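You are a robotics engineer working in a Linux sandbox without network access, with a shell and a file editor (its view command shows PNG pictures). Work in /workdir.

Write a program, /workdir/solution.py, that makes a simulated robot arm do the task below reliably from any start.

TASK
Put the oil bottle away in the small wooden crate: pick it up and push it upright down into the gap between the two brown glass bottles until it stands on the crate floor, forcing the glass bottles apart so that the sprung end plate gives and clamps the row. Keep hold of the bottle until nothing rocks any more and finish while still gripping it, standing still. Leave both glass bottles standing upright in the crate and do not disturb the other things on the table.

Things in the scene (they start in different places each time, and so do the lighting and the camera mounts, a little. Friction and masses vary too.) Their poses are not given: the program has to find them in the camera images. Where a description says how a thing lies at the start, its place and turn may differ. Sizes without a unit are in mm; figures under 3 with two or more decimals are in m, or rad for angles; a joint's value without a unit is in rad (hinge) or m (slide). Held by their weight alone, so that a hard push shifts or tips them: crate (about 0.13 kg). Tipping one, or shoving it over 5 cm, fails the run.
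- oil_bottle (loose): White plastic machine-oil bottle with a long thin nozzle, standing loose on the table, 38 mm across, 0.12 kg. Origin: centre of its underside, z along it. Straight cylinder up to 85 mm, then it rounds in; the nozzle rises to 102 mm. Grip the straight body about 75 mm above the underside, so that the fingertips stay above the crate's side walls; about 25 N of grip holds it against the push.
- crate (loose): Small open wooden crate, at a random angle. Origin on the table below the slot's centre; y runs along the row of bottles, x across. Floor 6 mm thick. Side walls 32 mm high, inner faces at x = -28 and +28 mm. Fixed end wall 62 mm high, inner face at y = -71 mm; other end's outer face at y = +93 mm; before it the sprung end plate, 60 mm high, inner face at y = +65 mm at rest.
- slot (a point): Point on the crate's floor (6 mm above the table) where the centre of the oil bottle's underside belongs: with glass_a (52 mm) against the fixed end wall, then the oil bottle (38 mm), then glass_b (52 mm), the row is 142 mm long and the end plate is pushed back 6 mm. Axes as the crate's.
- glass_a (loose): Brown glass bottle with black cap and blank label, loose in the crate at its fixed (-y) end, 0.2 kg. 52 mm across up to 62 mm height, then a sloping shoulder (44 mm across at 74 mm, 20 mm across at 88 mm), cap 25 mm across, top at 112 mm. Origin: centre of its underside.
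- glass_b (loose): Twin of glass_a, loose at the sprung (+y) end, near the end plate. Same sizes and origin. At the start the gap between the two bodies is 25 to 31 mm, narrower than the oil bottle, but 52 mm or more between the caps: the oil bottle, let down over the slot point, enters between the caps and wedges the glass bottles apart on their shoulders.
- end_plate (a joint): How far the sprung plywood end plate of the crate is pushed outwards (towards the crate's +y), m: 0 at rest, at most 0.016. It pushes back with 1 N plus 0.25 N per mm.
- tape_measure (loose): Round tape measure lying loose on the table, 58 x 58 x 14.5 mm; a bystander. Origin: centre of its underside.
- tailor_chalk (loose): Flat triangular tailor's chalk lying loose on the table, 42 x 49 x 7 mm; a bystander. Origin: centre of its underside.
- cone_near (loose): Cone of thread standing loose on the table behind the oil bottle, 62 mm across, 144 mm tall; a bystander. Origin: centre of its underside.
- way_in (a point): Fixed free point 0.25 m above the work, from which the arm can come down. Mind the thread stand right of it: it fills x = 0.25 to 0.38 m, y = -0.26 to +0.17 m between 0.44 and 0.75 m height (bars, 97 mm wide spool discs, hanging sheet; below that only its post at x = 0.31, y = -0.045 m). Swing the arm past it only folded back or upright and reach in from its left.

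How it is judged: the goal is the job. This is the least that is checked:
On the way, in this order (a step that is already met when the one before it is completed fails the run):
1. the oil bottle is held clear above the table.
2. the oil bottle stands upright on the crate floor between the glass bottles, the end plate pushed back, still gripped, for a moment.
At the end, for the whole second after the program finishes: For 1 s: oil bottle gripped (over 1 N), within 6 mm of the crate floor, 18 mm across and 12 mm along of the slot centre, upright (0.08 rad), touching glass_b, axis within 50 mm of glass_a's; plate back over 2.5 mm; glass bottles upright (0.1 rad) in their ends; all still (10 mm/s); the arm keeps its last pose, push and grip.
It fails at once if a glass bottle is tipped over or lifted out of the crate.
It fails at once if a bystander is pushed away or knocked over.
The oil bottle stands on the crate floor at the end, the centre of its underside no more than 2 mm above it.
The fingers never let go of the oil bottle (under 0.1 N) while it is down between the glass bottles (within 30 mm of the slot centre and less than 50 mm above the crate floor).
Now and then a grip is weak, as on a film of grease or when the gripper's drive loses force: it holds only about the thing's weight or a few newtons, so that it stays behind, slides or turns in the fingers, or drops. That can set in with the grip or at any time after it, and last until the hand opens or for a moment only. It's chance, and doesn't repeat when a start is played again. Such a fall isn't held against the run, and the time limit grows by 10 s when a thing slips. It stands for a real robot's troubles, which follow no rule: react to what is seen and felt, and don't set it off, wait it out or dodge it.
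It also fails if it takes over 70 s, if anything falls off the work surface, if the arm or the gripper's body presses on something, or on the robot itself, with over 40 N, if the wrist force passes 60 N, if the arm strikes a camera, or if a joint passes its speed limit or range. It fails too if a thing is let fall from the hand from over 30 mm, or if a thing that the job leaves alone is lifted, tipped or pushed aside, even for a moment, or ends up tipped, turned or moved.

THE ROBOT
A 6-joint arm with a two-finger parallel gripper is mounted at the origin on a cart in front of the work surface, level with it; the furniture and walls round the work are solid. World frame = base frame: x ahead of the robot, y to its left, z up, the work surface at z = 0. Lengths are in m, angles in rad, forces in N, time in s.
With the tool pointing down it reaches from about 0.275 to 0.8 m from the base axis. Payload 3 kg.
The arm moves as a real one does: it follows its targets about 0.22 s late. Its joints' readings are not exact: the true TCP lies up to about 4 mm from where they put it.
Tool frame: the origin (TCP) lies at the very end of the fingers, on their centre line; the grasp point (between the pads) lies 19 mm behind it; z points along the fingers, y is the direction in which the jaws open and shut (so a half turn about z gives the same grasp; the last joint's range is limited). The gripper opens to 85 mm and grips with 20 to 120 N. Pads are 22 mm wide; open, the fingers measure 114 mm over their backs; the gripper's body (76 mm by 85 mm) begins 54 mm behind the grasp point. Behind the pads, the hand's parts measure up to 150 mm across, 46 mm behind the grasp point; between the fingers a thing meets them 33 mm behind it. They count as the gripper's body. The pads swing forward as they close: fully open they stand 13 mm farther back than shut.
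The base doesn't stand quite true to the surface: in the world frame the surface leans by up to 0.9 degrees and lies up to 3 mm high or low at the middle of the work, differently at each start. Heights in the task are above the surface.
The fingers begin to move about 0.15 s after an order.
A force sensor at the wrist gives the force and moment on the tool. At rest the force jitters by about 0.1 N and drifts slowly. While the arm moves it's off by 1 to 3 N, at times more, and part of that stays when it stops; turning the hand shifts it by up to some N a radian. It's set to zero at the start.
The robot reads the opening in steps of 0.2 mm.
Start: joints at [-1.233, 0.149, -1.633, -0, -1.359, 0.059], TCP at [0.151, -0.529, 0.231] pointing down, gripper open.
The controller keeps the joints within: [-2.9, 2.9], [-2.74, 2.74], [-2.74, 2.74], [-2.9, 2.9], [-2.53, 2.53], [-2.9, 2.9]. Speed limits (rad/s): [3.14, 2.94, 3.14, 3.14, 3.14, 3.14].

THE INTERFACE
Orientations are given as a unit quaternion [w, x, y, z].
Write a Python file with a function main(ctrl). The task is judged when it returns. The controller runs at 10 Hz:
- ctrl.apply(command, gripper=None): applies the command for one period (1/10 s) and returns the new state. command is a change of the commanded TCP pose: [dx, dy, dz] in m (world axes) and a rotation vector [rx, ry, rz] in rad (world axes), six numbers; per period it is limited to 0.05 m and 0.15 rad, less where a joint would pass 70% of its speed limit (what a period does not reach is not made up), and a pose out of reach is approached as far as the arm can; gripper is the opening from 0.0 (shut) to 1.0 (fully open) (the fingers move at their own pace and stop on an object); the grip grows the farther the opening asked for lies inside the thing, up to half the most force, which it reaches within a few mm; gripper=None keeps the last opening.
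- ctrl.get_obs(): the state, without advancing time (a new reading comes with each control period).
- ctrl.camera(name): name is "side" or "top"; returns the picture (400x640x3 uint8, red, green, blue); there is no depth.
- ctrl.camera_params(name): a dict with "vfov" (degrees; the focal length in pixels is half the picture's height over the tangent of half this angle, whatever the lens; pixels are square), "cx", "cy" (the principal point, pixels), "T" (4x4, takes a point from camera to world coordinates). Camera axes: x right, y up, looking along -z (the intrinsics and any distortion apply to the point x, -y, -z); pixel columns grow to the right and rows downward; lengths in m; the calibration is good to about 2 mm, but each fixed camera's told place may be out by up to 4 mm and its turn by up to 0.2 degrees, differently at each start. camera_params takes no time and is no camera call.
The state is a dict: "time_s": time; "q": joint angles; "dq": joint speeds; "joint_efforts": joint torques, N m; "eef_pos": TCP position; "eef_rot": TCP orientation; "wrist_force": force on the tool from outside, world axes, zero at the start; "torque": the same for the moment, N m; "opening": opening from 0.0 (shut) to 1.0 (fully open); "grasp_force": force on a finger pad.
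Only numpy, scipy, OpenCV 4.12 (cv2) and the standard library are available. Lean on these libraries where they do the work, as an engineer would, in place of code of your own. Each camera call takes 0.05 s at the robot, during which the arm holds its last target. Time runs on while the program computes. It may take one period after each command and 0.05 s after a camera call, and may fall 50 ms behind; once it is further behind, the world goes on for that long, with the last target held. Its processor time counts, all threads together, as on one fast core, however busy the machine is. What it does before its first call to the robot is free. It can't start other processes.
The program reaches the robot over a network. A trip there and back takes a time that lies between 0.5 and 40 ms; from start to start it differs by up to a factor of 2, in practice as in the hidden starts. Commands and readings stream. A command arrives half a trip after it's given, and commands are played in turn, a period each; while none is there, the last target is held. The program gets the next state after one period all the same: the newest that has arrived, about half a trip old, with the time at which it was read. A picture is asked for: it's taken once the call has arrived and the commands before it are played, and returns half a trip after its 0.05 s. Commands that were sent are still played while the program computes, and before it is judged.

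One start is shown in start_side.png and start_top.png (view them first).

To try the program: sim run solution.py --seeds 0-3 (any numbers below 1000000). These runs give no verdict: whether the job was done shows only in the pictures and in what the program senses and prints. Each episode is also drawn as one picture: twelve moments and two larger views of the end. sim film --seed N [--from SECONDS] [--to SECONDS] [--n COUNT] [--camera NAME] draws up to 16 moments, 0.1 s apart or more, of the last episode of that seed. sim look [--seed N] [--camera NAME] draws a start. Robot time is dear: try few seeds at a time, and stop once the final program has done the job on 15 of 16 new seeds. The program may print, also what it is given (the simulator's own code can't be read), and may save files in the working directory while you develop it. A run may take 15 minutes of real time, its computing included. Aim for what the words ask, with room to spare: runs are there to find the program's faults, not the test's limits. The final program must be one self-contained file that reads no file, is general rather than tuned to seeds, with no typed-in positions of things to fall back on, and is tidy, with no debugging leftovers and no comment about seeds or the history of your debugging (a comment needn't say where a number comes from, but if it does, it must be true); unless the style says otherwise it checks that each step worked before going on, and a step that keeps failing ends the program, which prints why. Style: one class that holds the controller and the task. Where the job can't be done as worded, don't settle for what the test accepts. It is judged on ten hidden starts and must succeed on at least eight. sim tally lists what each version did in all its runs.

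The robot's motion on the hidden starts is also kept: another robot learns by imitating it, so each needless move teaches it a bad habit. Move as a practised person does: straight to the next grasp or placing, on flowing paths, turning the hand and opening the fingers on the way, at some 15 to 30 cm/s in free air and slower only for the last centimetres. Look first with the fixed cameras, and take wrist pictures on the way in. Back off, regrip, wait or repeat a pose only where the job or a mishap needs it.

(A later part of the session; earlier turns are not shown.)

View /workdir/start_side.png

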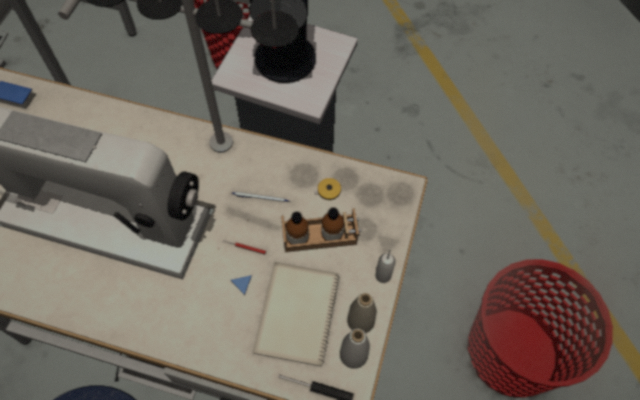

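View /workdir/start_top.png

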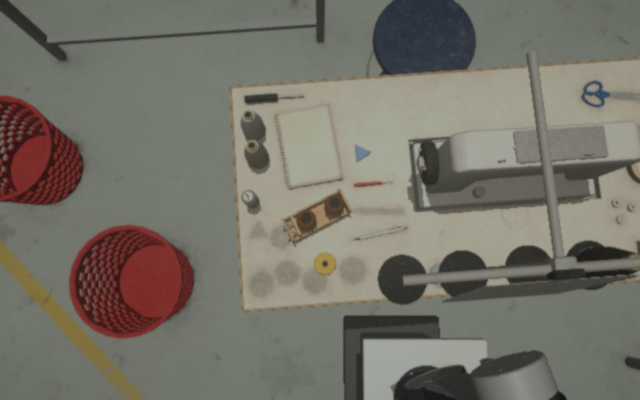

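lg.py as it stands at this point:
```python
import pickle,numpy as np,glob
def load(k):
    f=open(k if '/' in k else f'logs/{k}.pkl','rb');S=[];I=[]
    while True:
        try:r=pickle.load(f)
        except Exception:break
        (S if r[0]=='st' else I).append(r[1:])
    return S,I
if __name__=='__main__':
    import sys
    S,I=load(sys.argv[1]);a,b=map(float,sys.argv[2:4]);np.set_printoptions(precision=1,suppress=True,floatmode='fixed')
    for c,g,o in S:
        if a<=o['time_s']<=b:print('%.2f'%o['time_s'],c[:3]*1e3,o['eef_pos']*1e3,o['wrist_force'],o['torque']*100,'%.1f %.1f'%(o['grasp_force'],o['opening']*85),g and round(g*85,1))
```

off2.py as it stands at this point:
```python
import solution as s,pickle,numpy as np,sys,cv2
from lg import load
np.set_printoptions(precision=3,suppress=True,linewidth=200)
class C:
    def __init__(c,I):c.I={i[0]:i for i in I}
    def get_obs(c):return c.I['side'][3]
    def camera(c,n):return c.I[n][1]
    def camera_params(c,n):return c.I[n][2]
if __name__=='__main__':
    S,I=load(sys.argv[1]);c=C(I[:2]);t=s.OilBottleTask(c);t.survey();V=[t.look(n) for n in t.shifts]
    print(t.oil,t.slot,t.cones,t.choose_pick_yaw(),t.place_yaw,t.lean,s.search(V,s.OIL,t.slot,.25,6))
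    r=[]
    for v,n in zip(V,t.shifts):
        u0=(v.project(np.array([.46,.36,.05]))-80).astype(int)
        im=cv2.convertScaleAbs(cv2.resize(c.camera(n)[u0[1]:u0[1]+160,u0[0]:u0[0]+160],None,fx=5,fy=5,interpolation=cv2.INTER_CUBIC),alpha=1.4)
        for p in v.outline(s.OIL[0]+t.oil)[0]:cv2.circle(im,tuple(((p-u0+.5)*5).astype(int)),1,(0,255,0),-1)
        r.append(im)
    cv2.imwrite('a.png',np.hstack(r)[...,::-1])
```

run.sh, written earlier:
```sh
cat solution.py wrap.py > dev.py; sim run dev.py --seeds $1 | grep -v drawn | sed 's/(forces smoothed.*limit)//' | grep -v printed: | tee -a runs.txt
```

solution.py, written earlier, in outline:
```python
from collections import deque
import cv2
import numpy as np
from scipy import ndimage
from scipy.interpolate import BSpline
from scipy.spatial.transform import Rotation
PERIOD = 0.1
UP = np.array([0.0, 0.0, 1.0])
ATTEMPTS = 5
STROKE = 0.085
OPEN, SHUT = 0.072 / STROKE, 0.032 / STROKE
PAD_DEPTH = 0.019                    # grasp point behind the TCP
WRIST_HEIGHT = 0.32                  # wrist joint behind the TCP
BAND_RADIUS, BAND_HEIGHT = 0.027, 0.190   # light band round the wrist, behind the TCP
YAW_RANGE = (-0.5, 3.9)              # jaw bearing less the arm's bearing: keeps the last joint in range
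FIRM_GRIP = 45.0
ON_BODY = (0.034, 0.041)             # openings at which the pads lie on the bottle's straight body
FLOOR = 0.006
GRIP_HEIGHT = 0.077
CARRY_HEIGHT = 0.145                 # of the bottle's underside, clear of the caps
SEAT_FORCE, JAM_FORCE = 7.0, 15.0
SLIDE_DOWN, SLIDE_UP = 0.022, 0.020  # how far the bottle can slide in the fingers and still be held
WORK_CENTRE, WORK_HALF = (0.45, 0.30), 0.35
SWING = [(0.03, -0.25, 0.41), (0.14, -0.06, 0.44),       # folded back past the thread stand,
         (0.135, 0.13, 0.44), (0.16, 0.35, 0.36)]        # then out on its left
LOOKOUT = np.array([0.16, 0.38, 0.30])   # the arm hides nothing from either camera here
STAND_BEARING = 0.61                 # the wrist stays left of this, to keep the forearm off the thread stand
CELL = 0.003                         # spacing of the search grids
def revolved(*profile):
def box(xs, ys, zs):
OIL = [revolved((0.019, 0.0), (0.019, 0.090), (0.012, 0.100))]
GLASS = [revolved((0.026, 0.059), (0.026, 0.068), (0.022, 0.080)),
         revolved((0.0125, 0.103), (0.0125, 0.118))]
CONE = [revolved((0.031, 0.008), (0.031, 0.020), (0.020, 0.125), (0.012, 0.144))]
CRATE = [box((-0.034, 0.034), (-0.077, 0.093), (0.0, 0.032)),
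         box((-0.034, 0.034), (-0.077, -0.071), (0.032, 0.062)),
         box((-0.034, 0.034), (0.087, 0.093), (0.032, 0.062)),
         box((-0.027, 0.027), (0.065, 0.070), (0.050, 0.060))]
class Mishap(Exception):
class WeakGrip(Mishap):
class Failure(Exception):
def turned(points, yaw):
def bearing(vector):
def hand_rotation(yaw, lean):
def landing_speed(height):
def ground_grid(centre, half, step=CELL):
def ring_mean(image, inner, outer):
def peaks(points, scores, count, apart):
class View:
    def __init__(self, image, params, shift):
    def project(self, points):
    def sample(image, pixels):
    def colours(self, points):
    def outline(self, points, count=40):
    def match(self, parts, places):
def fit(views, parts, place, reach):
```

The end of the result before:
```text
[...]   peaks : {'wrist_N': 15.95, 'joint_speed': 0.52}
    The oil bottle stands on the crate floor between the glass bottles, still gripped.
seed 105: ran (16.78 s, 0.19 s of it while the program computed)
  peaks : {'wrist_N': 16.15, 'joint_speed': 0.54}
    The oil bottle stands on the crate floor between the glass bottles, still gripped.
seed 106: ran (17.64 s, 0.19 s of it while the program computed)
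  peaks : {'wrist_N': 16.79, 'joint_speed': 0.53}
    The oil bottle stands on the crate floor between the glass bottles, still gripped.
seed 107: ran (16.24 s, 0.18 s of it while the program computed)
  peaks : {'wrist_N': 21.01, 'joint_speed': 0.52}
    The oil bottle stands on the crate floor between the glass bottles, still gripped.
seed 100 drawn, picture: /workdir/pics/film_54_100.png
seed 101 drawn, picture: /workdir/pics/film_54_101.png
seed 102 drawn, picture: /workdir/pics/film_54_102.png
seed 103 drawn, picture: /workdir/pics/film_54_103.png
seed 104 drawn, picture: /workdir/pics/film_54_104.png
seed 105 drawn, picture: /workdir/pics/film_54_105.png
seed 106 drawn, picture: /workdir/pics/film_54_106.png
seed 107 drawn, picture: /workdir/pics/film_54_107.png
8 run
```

```bash
cd /workdir; sim run solution.py --seeds 108-115 | sed 's/(forces smoothed.*limit)//' | grep -v -e printed: -e drawn; python3 - <<'E'
import cv2,glob,numpy as np
T=[];U=[]
for s in range(100,116):
    im=cv2.imread(glob.glob(f'pics/film_*_{s}.png')[0]);e=cv2.resize(im[675+150:675+400,600+200:600+450],(480,480),interpolation=cv2.INTER_CUBIC)
    cv2.putText(e,str(s),(5,25),0,.8,(255,0,0),2);T.append(e)
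    a=im[75:200,100:225].astype(int);b=im[450+75:450+200,900+100:900+225]
    U.append(cv2.resize(np.clip(np.abs(a-b)*3,0,255).astype(np.uint8),(375,375)))
cv2.imwrite('a.png',np.vstack([np.hstack(T[i:i+4]) for i in range(0,16,4)]))
cv2.imwrite('b.png',np.vstack([np.hstack(U[i:i+4]) for i in range(0,16,4)]))
E
```

View /workdir/a.png

View /workdir/b.png

```text
seed 108: ran (16.79 s, 0.2 s of it while the program computed)
  peaks : {'wrist_N': 15.18, 'joint_speed': 0.52}
    The oil bottle stands on the crate floor between the glass bottles, still gripped.
seed 109: ran (16.37 s, 0.17 s of it while the program computed)
  peaks : {'wrist_N': 15.47, 'joint_speed': 0.53}
    The oil bottle stands on the crate floor between the glass bottles, still gripped.
seed 110: ran (16.67 s, 0.21 s of it while the program computed)
  peaks : {'wrist_N': 17.7, 'joint_speed': 0.53}
    The oil bottle stands on the crate floor between the glass bottles, still gripped.
seed 111: ran (1.65 s, 0.18 s of it while the program computed)
  peaks : {'wrist_N': 0.04, 'joint_speed': 0.0}
    Stopped: the oil bottle is not standing anywhere on the table.
seed 112: ran (17.1 s, 0.2 s of it while the program computed)
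  peaks : {'wrist_N': 13.74, 'joint_speed': 0.53}
    The oil bottle stands on the crate floor between the glass bottles, still gripped.
seed 113: ran (16.31 s, 0.17 s of it while the program computed)
  peaks : {'wrist_N': 14.73, 'joint_speed': 0.53}
    The oil bottle stands on the crate floor between the glass bottles, still gripped.
seed 114: ran (16.74 s, 0.19 s of it while the program computed)
  peaks : {'wrist_N': 15.17, 'joint_speed': 0.61}
    The oil bottle stands on the crate floor between the glass bottles, still gripped.
seed 115: ran (16.24 s, 0.19 s of it while the program computed)
  peaks : {'wrist_N': 14.85, 'joint_speed': 0.52}
    The oil bottle stands on the crate floor between the glass bottles, still gripped.
8 run
Traceback (most recent call last):
  File "<stdin>", line 4, in <module>
IndexError: list index out of range
```

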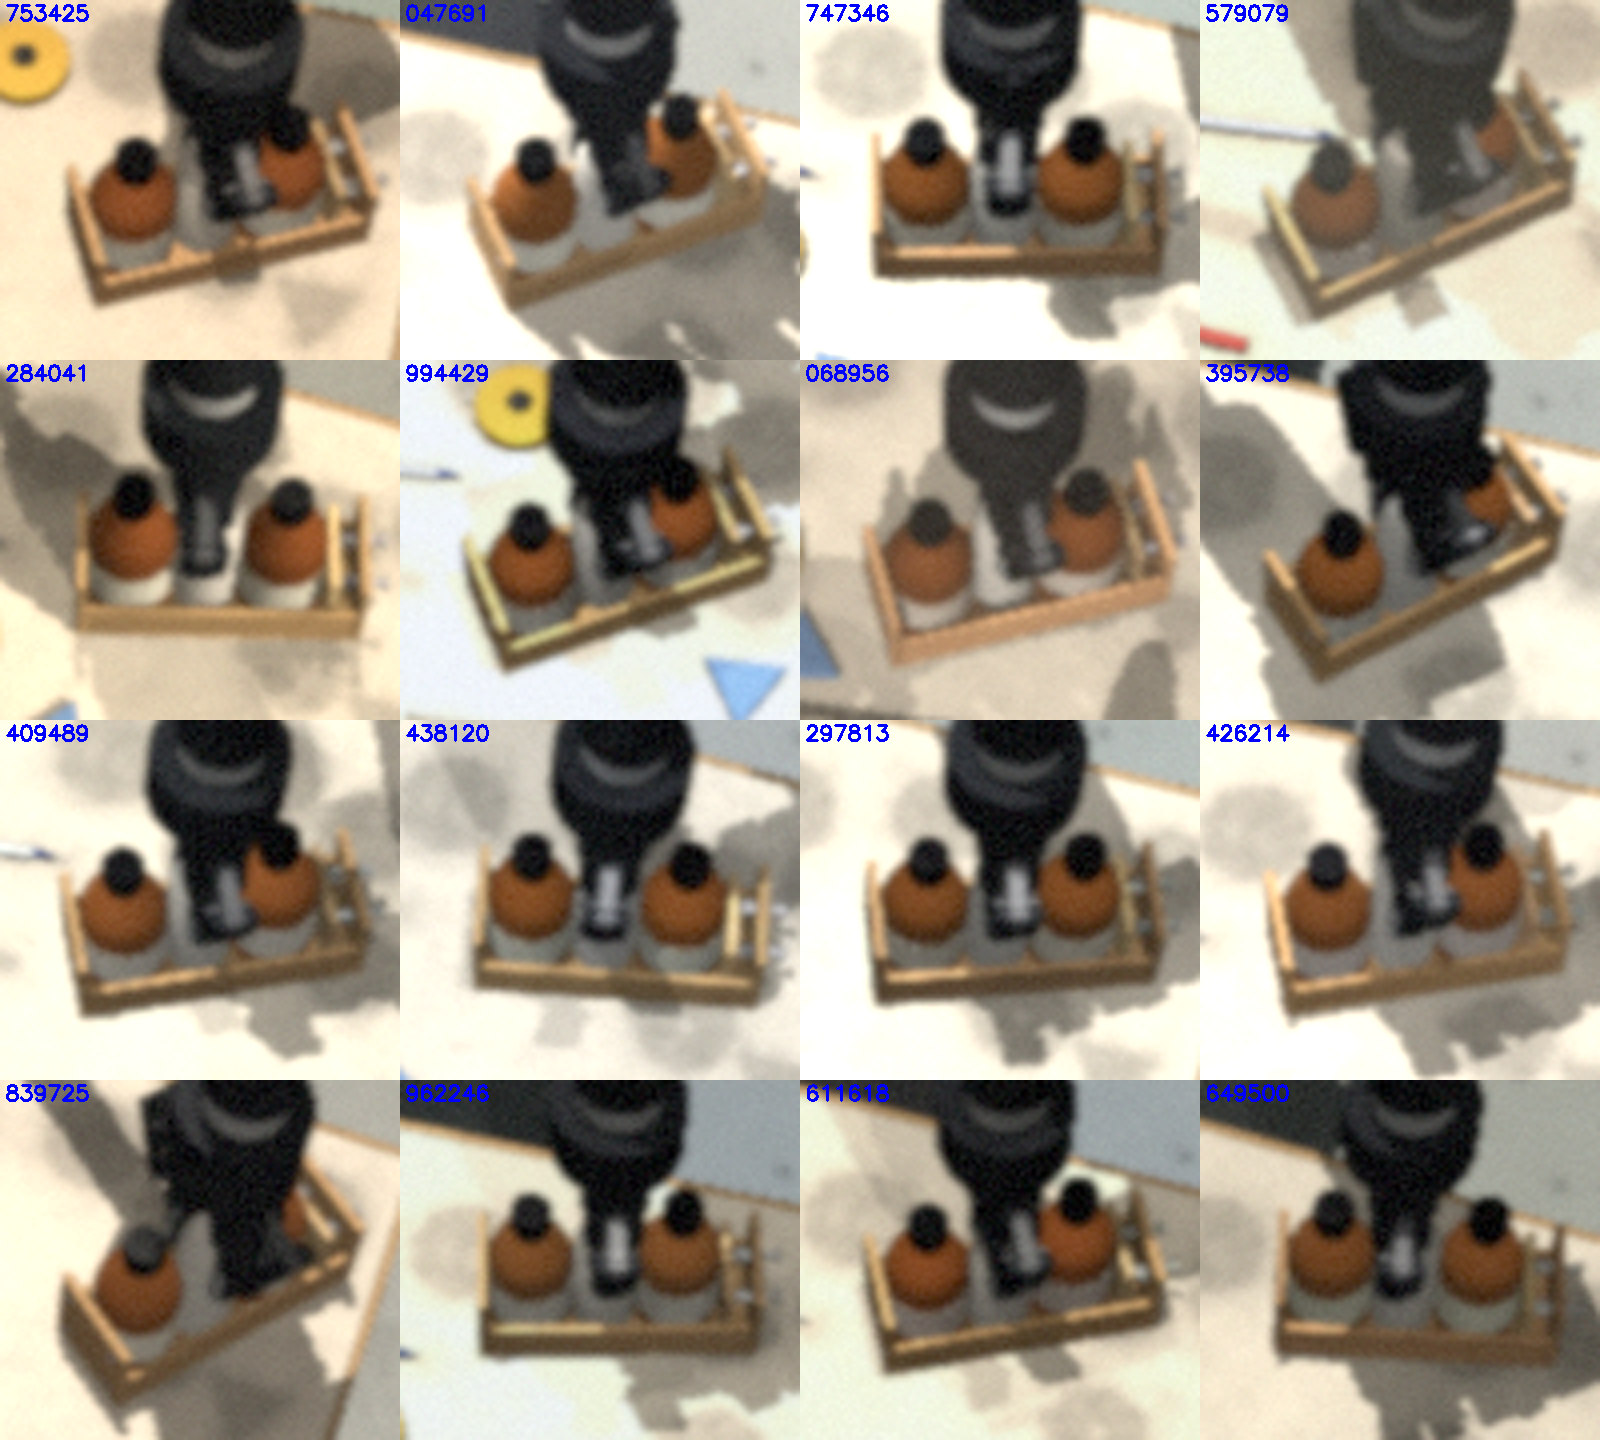

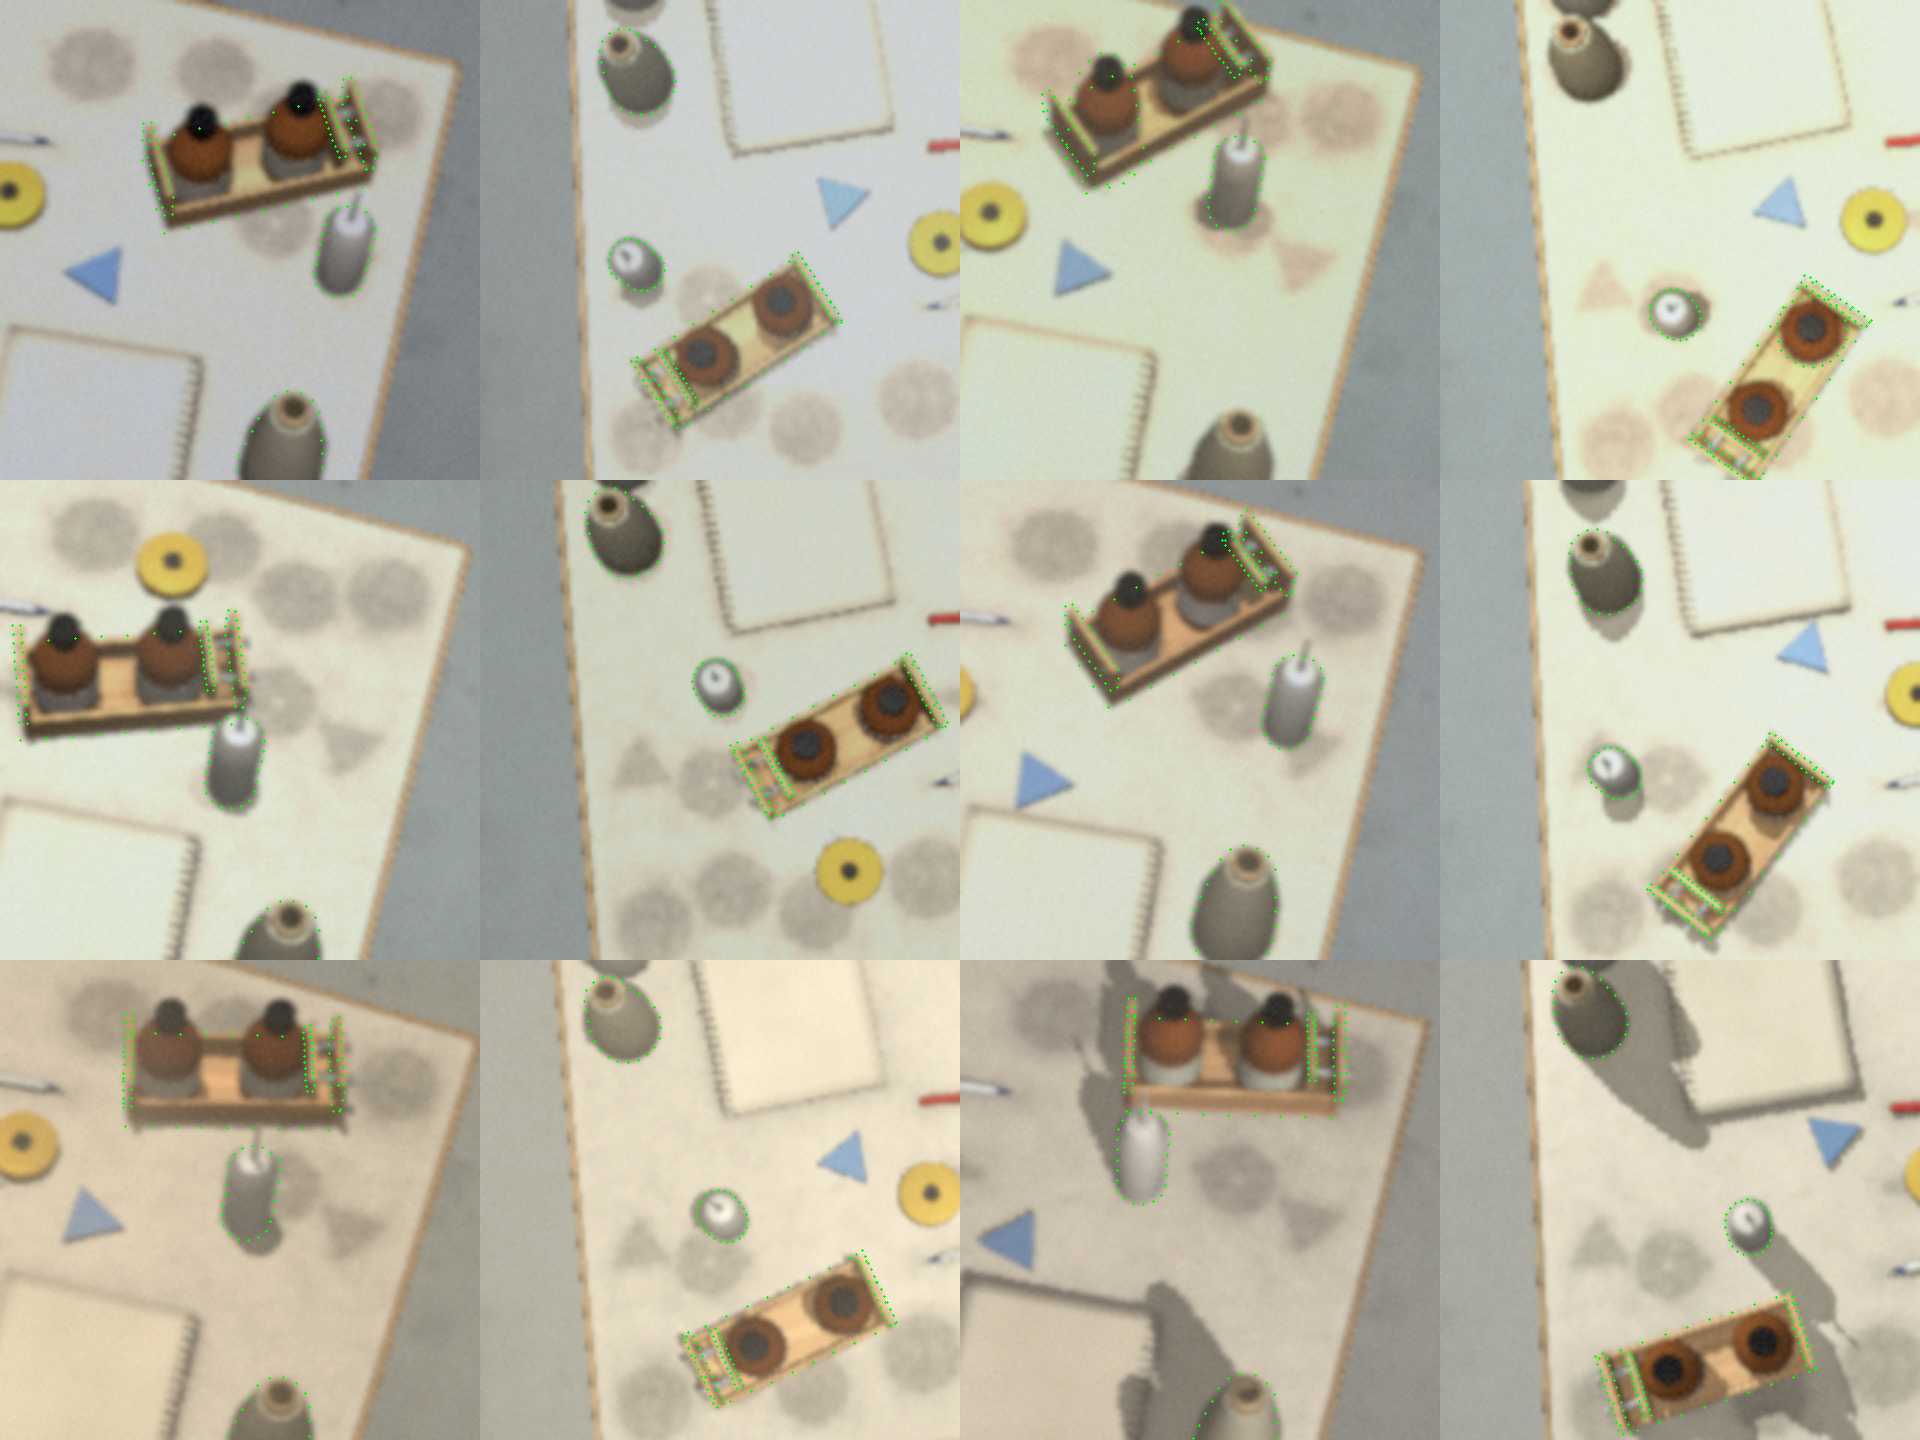

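```bash
cd /workdir; cat > mont.py <<'E'
import cv2,glob,numpy as np,sys,os
T=[];U=[]
for s in range(int(sys.argv[1]),int(sys.argv[2])+1):
    f=sorted(glob.glob(f'pics/film_*_{s}.png'),key=os.path.getmtime)
    if not f:T.append(np.zeros((480,480,3),np.uint8));U.append(np.zeros((375,375,3),np.uint8));continue
    im=cv2.imread(f[-1]);e=cv2.resize(im[675+150:675+400,600+200:600+450],(480,480),interpolation=cv2.INTER_CUBIC)
    cv2.putText(e,str(s),(5,25),0,.8,(255,0,0),2);T.append(e)
    a=im[75:200,100:225].astype(int);b=im[450+75:450+200,900+100:900+225]
    U.append(cv2.resize(np.clip(np.abs(a-b)*3,0,255).astype(np.uint8),(375,375)))
cv2.imwrite('e.png',np.vstack([np.hstack(T[i:i+4]) for i in range(0,len(T),4)]))
cv2.imwrite('d.png',np.vstack([np.hstack(U[i:i+4]) for i in range(0,len(T),4)]))
E
python3 mont.py 100 115; sh run.sh 111; k=$(grep key runs.txt | tail -1 | awk '{print $2}'); cat > off3.py <<E
import solution as s,numpy as np,cv2
from lg import load
from off2 import C
S,I=load('$k');c=C(I[:2]);t=s.OilBottleTask(c);V=[t.look(n) for n in t.shifts];t.locate_crate(V);print(t.slot,t.shifts)
tab=np.median(V[1].colours(s.ground_grid(s.WORK_CENTRE,.15,.01)),(0,1))
for p,sc in s.search(V,s.OIL,t.slot,.25,6):print(p,sc,[v.match(s.OIL,p[None]) for v in V],V[1].colours(s.ground_grid(p,.009)+.097*s.UP).mean((0,1))-tab)
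r=[]
for v,n in zip(V,t.shifts):
    u0=(v.project(np.array([.46,.36,.05]))-80).astype(int)
    r.append(cv2.convertScaleAbs(cv2.resize(c.camera(n)[u0[1]:u0[1]+160,u0[0]:u0[0]+160],None,fx=5,fy=5,interpolation=cv2.INTER_CUBIC),alpha=1.2))
cv2.imwrite('a.png',np.hstack(r)[...,::-1])
E
python3 off3.py
```

View /workdir/a.png

View /workdir/e.png

```text
seed 111: ran (1.77 s, 0.14 s of it while the program computed)
  peaks : {'wrist_N': 0.04, 'joint_speed': 0.0}
    key 937804
    Stopped: the oil bottle is not standing anywhere on the table.
1 run
[0.442 0.242 0.   ] {'side': array([0.001, 0.001, 0.   ]), 'top': array([-0.001, -0.001,  0.   ])}
[0.41  0.271 0.   ] 0.36328745 [array([0.258], dtype=float32), array([0.469], dtype=float32)] [-1.145 -1.233 -1.277]
[0.475 0.218 0.   ] 0.33863983 [array([0.176], dtype=float32), array([0.502], dtype=float32)] [-1.257 -1.332 -1.343]
[0.433 0.393 0.   ] 0.28208417 [array([0.332], dtype=float32), array([0.232], dtype=float32)] [-0.003  0.02   0.054]
[ 0.243 -0.008  0.   ] 0.23850872 [array([0.273], dtype=float32), array([0.204], dtype=float32)] [-0.187 -0.142 -0.109]
[0.629 0.453 0.   ] 0.25966516 [array([0.26], dtype=float32), array([0.259], dtype=float32)] [-0.207 -0.252 -0.34 ]
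[0.371 0.08  0.   ] 0.21575099 [array([0.098], dtype=float32), array([0.333], dtype=float32)] [-0.362 -0.466 -0.917]
```

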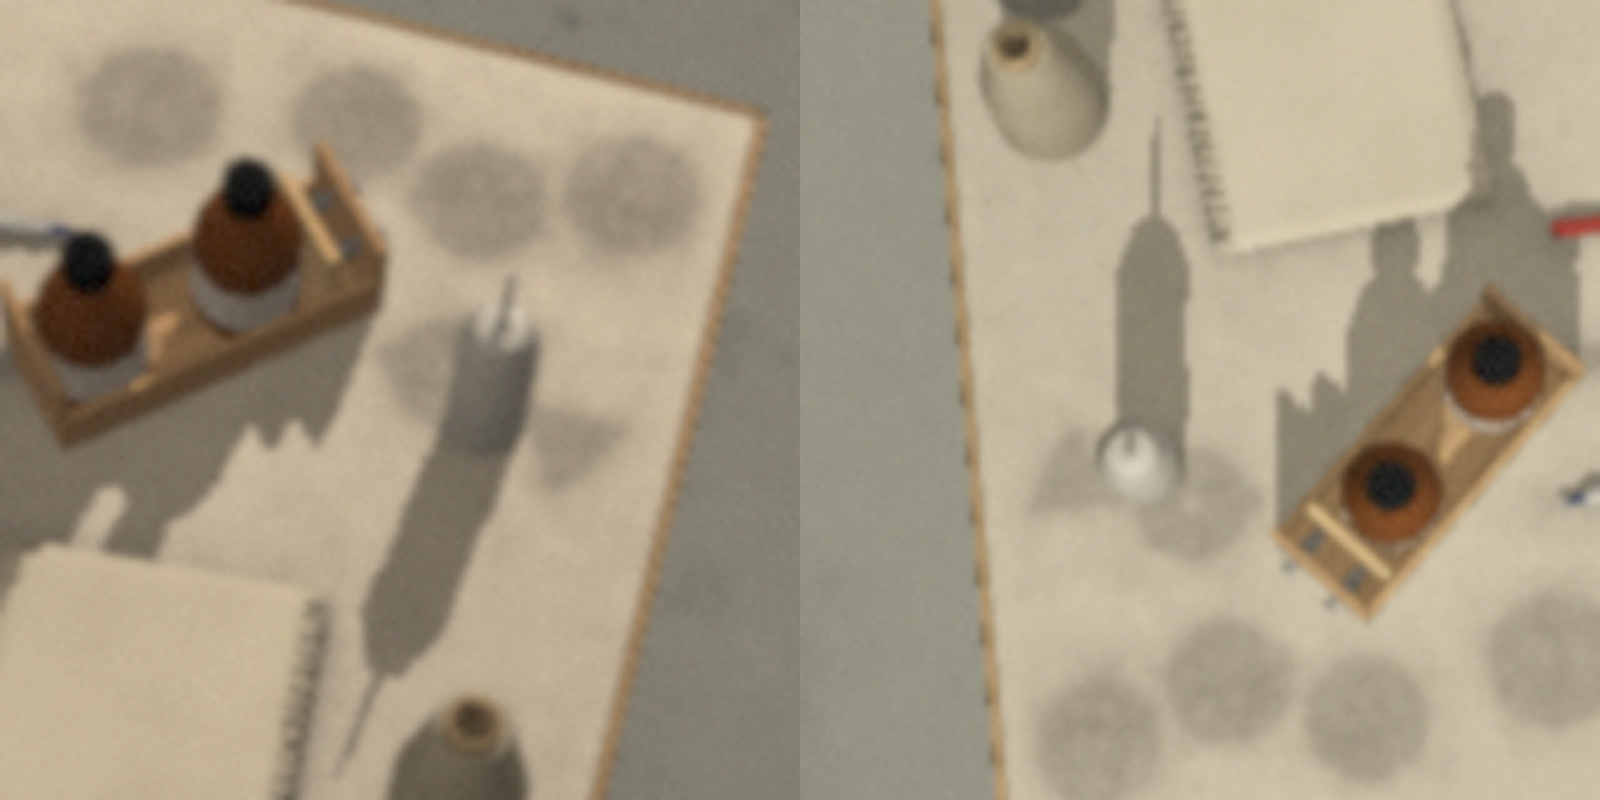

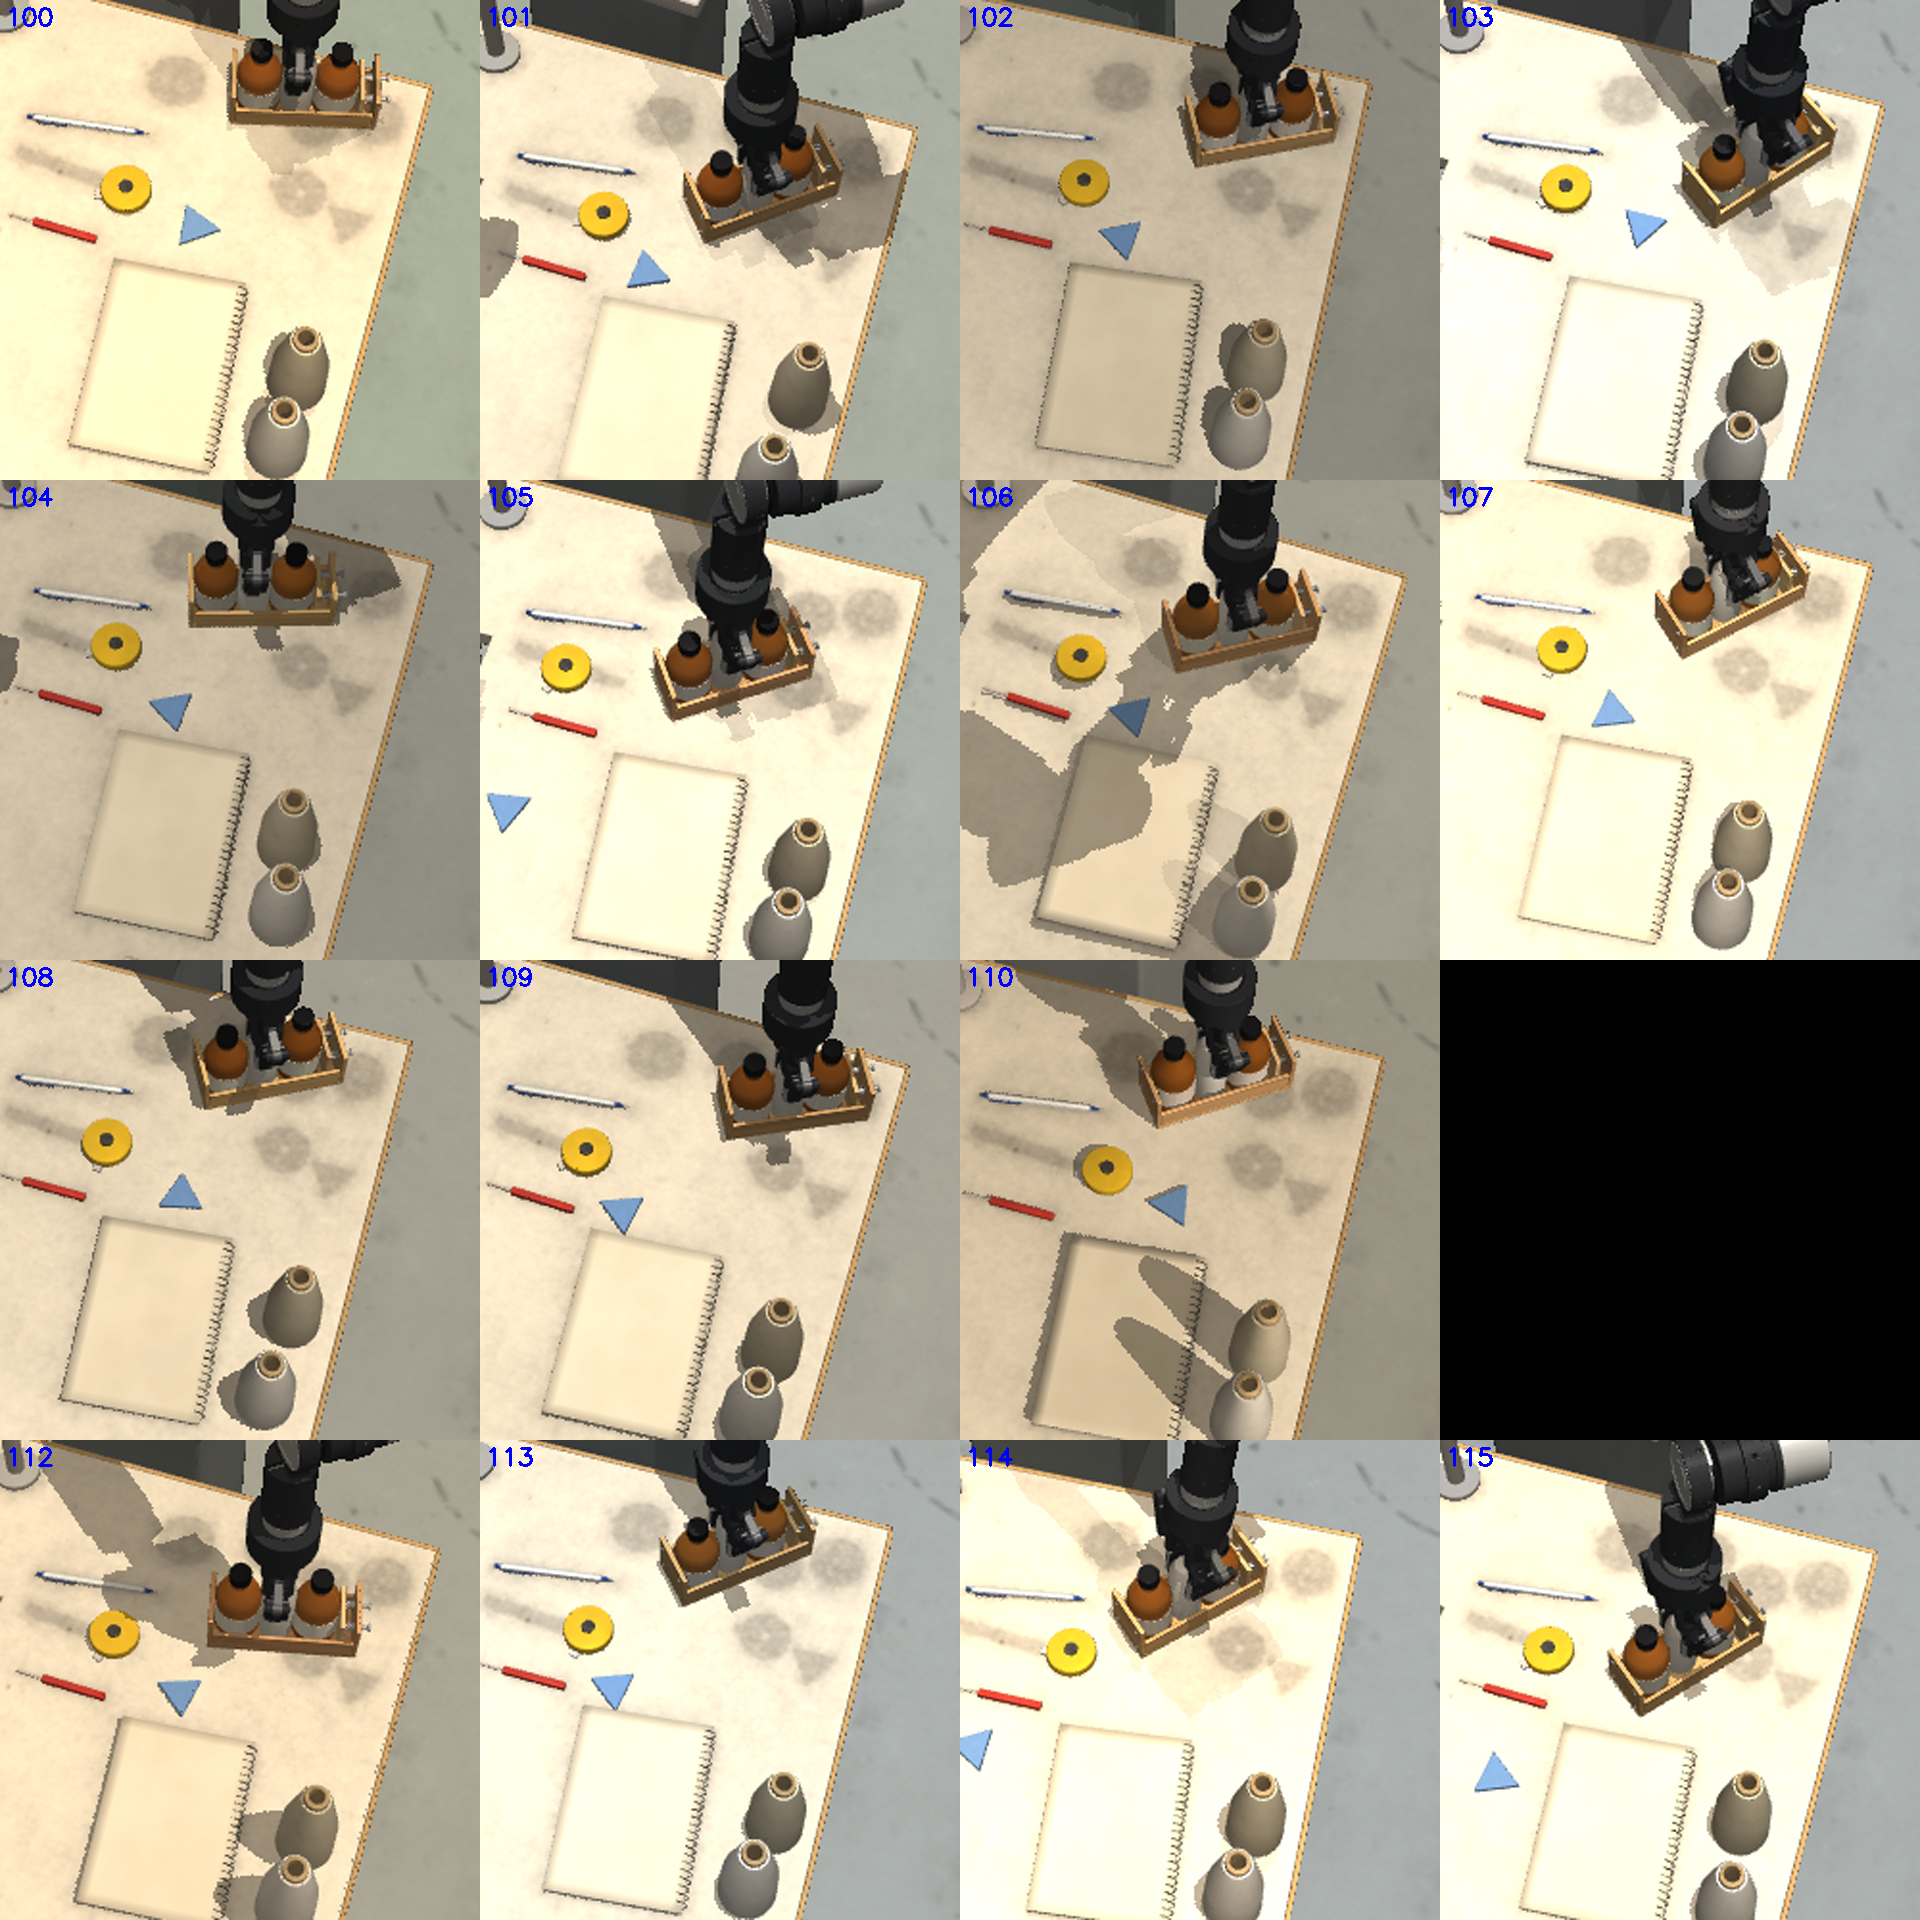

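```bash
cd /workdir; cat > off4.py <<'E'
import solution as s,numpy as np,glob,pickle
from lg import load
from off2 import C
np.set_printoptions(precision=2,suppress=True,linewidth=200,floatmode='fixed')
def starts():
    for f in sorted(glob.glob('logs/*.pkl')):yield f,C(load(f)[1][:2])
    for i in range(12):
        d=pickle.load(open(f'data/tmp{i}','rb'));yield i,C([(n,d[n][0],d[n+'_p'],d['obs']) for n in('side','top')])
def feat(v,p):
    g=s.ground_grid(p,.021)+.097*s.UP;c=v.colours(g);r=np.linalg.norm(g[...,:2]-p[:2],axis=-1)
    tab=np.median(v.colours(s.ground_grid(s.WORK_CENTRE,.15,.01)),(0,1));d=c[r<.0105].mean(0)
    return [d[2]-c[(r>.015)&(r<.02)][:,2].mean(),(d-tab)[1],(d-tab)[0]-(d-tab)[2]]
if __name__=='__main__':
  T=[];F=[]
  for f,c in starts():
    t=s.OilBottleTask(c);V=[t.look(n) for n in t.shifts];t.locate_crate(V)
    L=np.array([[sc,*feat(V[0],p),*feat(V[1],p)] for p,sc in s.search(V,s.OIL,t.slot,.25,12)])
    m=L[:,0]+.5*(L[:,1]+L[:,4])/2-np.clip(L[:,6],0,None);o=np.argsort(-m);T.append(L[o[0]])
    g=min(s.fit([v],s.GLASS,t.slot+d*t.row,.005)[1] for v in V for d in(-.042,.038))
    print(f,o[0],L[o[0]],m[o[:3]],L[o[1]],'glass %.2f'%g,t.row[1]>0)
  print(np.min(T,0),np.max(T,0))
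E
python3 off4.py
```

```text
logs/047691.pkl 0 [ 0.37  0.43  0.29 -0.15  0.28  0.22 -0.08] [0.55 0.25 0.22] [ 0.22  0.10  0.29 -0.09  0.03  0.16 -0.02] glass 0.49 True
logs/068956.pkl 1 [ 0.36  0.36  0.18 -0.09  0.23  0.10 -0.07] [0.51 0.31 0.26] [ 0.27  0.07  0.22 -0.03  0.10  0.19 -0.03] glass 0.49 True
logs/284041.pkl 0 [ 0.40  0.15  0.12 -0.08  0.19  0.09 -0.08] [0.49 0.27 0.24] [ 0.27  0.05 -0.05 -0.08 -0.05  0.04 -0.03] glass 0.49 True
logs/297813.pkl 0 [ 0.56  0.39 -0.06 -0.10  0.28 -0.06 -0.07] [0.73 0.28 0.24] [ 0.25  0.08  0.04 -0.02  0.04  0.01 -0.00] glass 0.50 True
logs/395738.pkl 0 [ 0.48  0.43 -0.05 -0.08  0.29 -0.02 -0.07] [0.66 0.25 0.22] [ 0.17  0.28 -0.10 -0.11  0.03  0.05 -0.11] glass 0.50 True
logs/409489.pkl 0 [ 0.50  0.21 -0.00 -0.09  0.29 -0.04 -0.08] [0.63 0.34 0.31] [ 0.31  0.12 -0.29 -0.05  0.04 -0.38 -0.03] glass 0.50 True
logs/426214.pkl 0 [ 0.54  0.18  0.01 -0.06  0.23  0.01 -0.05] [0.64 0.28 0.27] [ 0.25  0.07  0.06  0.00  0.03  0.00 -0.00] glass 0.52 True
logs/438120.pkl 0 [ 0.55  0.34  0.03 -0.08  0.26 -0.04 -0.06] [0.70 0.22 0.20] [ 0.29 -0.02 -0.40  0.04  0.02 -0.50  0.07] glass 0.53 True
logs/579079.pkl 0 [ 0.54  0.34 -0.07 -0.10  0.31 -0.07 -0.07] [0.70 0.25 0.22] [ 0.21  0.06  0.04 -0.08  0.10  0.00 -0.01] glass 0.44 True
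logs/611618.pkl 0 [ 0.52  0.22 -0.08 -0.10  0.29 -0.09 -0.06] [0.65 0.21 0.19] [ 0.18  0.09 -0.11 -0.04  0.03 -0.01 -0.08] glass 0.51 True
logs/649500.pkl 0 [ 0.54  0.36 -0.08 -0.08  0.27 -0.03 -0.06] [0.70 0.27 0.19] [ 0.23  0.10  0.01 -0.12  0.09  0.07 -0.18] glass 0.49 True
logs/682163.pkl 0 [ 0.37  0.24 -0.07 -0.07  0.24 -0.04 -0.05] [0.49 0.20 0.18] [ 0.19  0.05 -1.91 -0.25 -0.01 -0.62 -0.11] glass 0.50 True
logs/747346.pkl 0 [ 0.42  0.26 -0.00 -0.09  0.31 -0.03 -0.08] [0.57 0.30 0.24] [ 0.27  0.10  0.09 -0.02  0.02  0.02 -0.00] glass 0.48 True
logs/753425.pkl 0 [ 0.54  0.23  0.01 -0.09  0.27 -0.02 -0.07] [0.66 0.22 0.20] [ 0.22  0.02  0.07 -0.03  0.01  0.02 -0.01] glass 0.50 True
logs/839725.pkl 0 [ 0.48  0.28 -0.06 -0.07  0.31  0.00 -0.06] [0.63 0.27 0.25] [ 0.37 -0.30 -1.39  0.06  0.10 -1.18  0.05] glass 0.48 True
logs/937804.pkl 2 [ 0.28  0.10  0.01 -0.07  0.19  0.03 -0.06] [0.35 0.23 0.22] [ 0.19 -0.02 -1.48 -0.15  0.18 -0.59 -0.06] glass 0.49 True
logs/962246.pkl 0 [ 0.45  0.20 -0.13 -0.05  0.26 -0.08 -0.03] [0.56 0.27 0.26] [ 0.19  0.29 -0.49  0.02  0.02 -0.26 -0.01] glass 0.48 True
logs/994429.pkl 0 [ 0.52  0.21 -0.08 -0.04  0.26 -0.09  0.00] [0.63 0.30 0.20] [ 0.27  0.08  0.01 -0.04  0.07  0.00 -0.01] glass 0.44 True
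0 0 [ 0.42  0.14 -0.02 -0.07  0.25 -0.01 -0.05] [0.51 0.17 0.16] [ 0.17  0.00  0.08 -0.08  0.01  0.12 -0.07] glass 0.51 True
1 0 [ 0.51  0.28 -0.05 -0.07  0.23 -0.03 -0.05] [0.64 0.33 0.33] [ 0.40 -0.53 -1.51  0.18  0.41 -0.87  0.03] glass 0.49 True
2 0 [ 0.45  0.19  0.02 -0.06  0.25 -0.03 -0.05] [0.56 0.29 0.22] [ 0.25  0.09 -0.21 -0.03  0.06 -0.32 -0.02] glass 0.53 True
3 0 [ 0.48  0.19  0.01 -0.08  0.25 -0.04 -0.07] [0.60 0.26 0.21] [ 0.24  0.30 -0.06 -0.00 -0.15 -0.44  0.02] glass 0.49 True
4 0 [ 0.56  0.16 -0.08 -0.10  0.26 -0.08 -0.05] [0.66 0.26 0.18] [ 0.23  0.07  0.02 -0.06  0.04  0.00 -0.01] glass 0.48 True
5 0 [ 0.56  0.33 -0.12 -0.09  0.33 -0.08 -0.07] [0.72 0.25 0.21] [ 0.21  0.12  0.00 -0.02  0.03  0.00 -0.01] glass 0.46 True
6 0 [ 0.52  0.18 -0.06 -0.08  0.21 -0.09 -0.02] [0.62 0.26 0.19] [ 0.23  0.06  0.01 -0.04  0.04  0.00 -0.02] glass 0.51 True
7 0 [ 0.45  0.25 -0.11 -0.08  0.39 -0.08 -0.06] [0.61 0.26 0.20] [ 0.19  0.24 -0.37  0.02  0.05 -0.35 -0.06] glass 0.46 True
8 0 [ 0.60  0.36 -0.02 -0.12  0.28 -0.05 -0.09] [0.75 0.38 0.37] [ 0.18  0.50  0.06 -0.11  0.32 -0.51 -0.03] glass 0.45 True
9 0 [ 0.46  0.19 -0.03 -0.11  0.31 -0.10 -0.06] [0.59 0.21 0.20] [ 0.18  0.04  0.06 -0.06  0.08 -0.01  0.01] glass 0.49 True
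10 0 [ 0.40  0.16 -0.04 -0.06  0.24 -0.02 -0.05] [0.51 0.25 0.19] [ 0.22  0.06  0.04 -0.01  0.03 -0.00 -0.00] glass 0.46 True
11 1 [ 0.40  0.22  0.07 -0.06  0.24 -0.02 -0.05] [0.52 0.22 0.17] [ 0.31 -0.10 -0.28  0.14 -0.02 -0.66  0.06] glass 0.46 True
[ 0.28  0.10 -0.13 -0.15  0.19 -0.10 -0.09] [ 0.60  0.43  0.29 -0.04  0.39  0.22  0.00]
```

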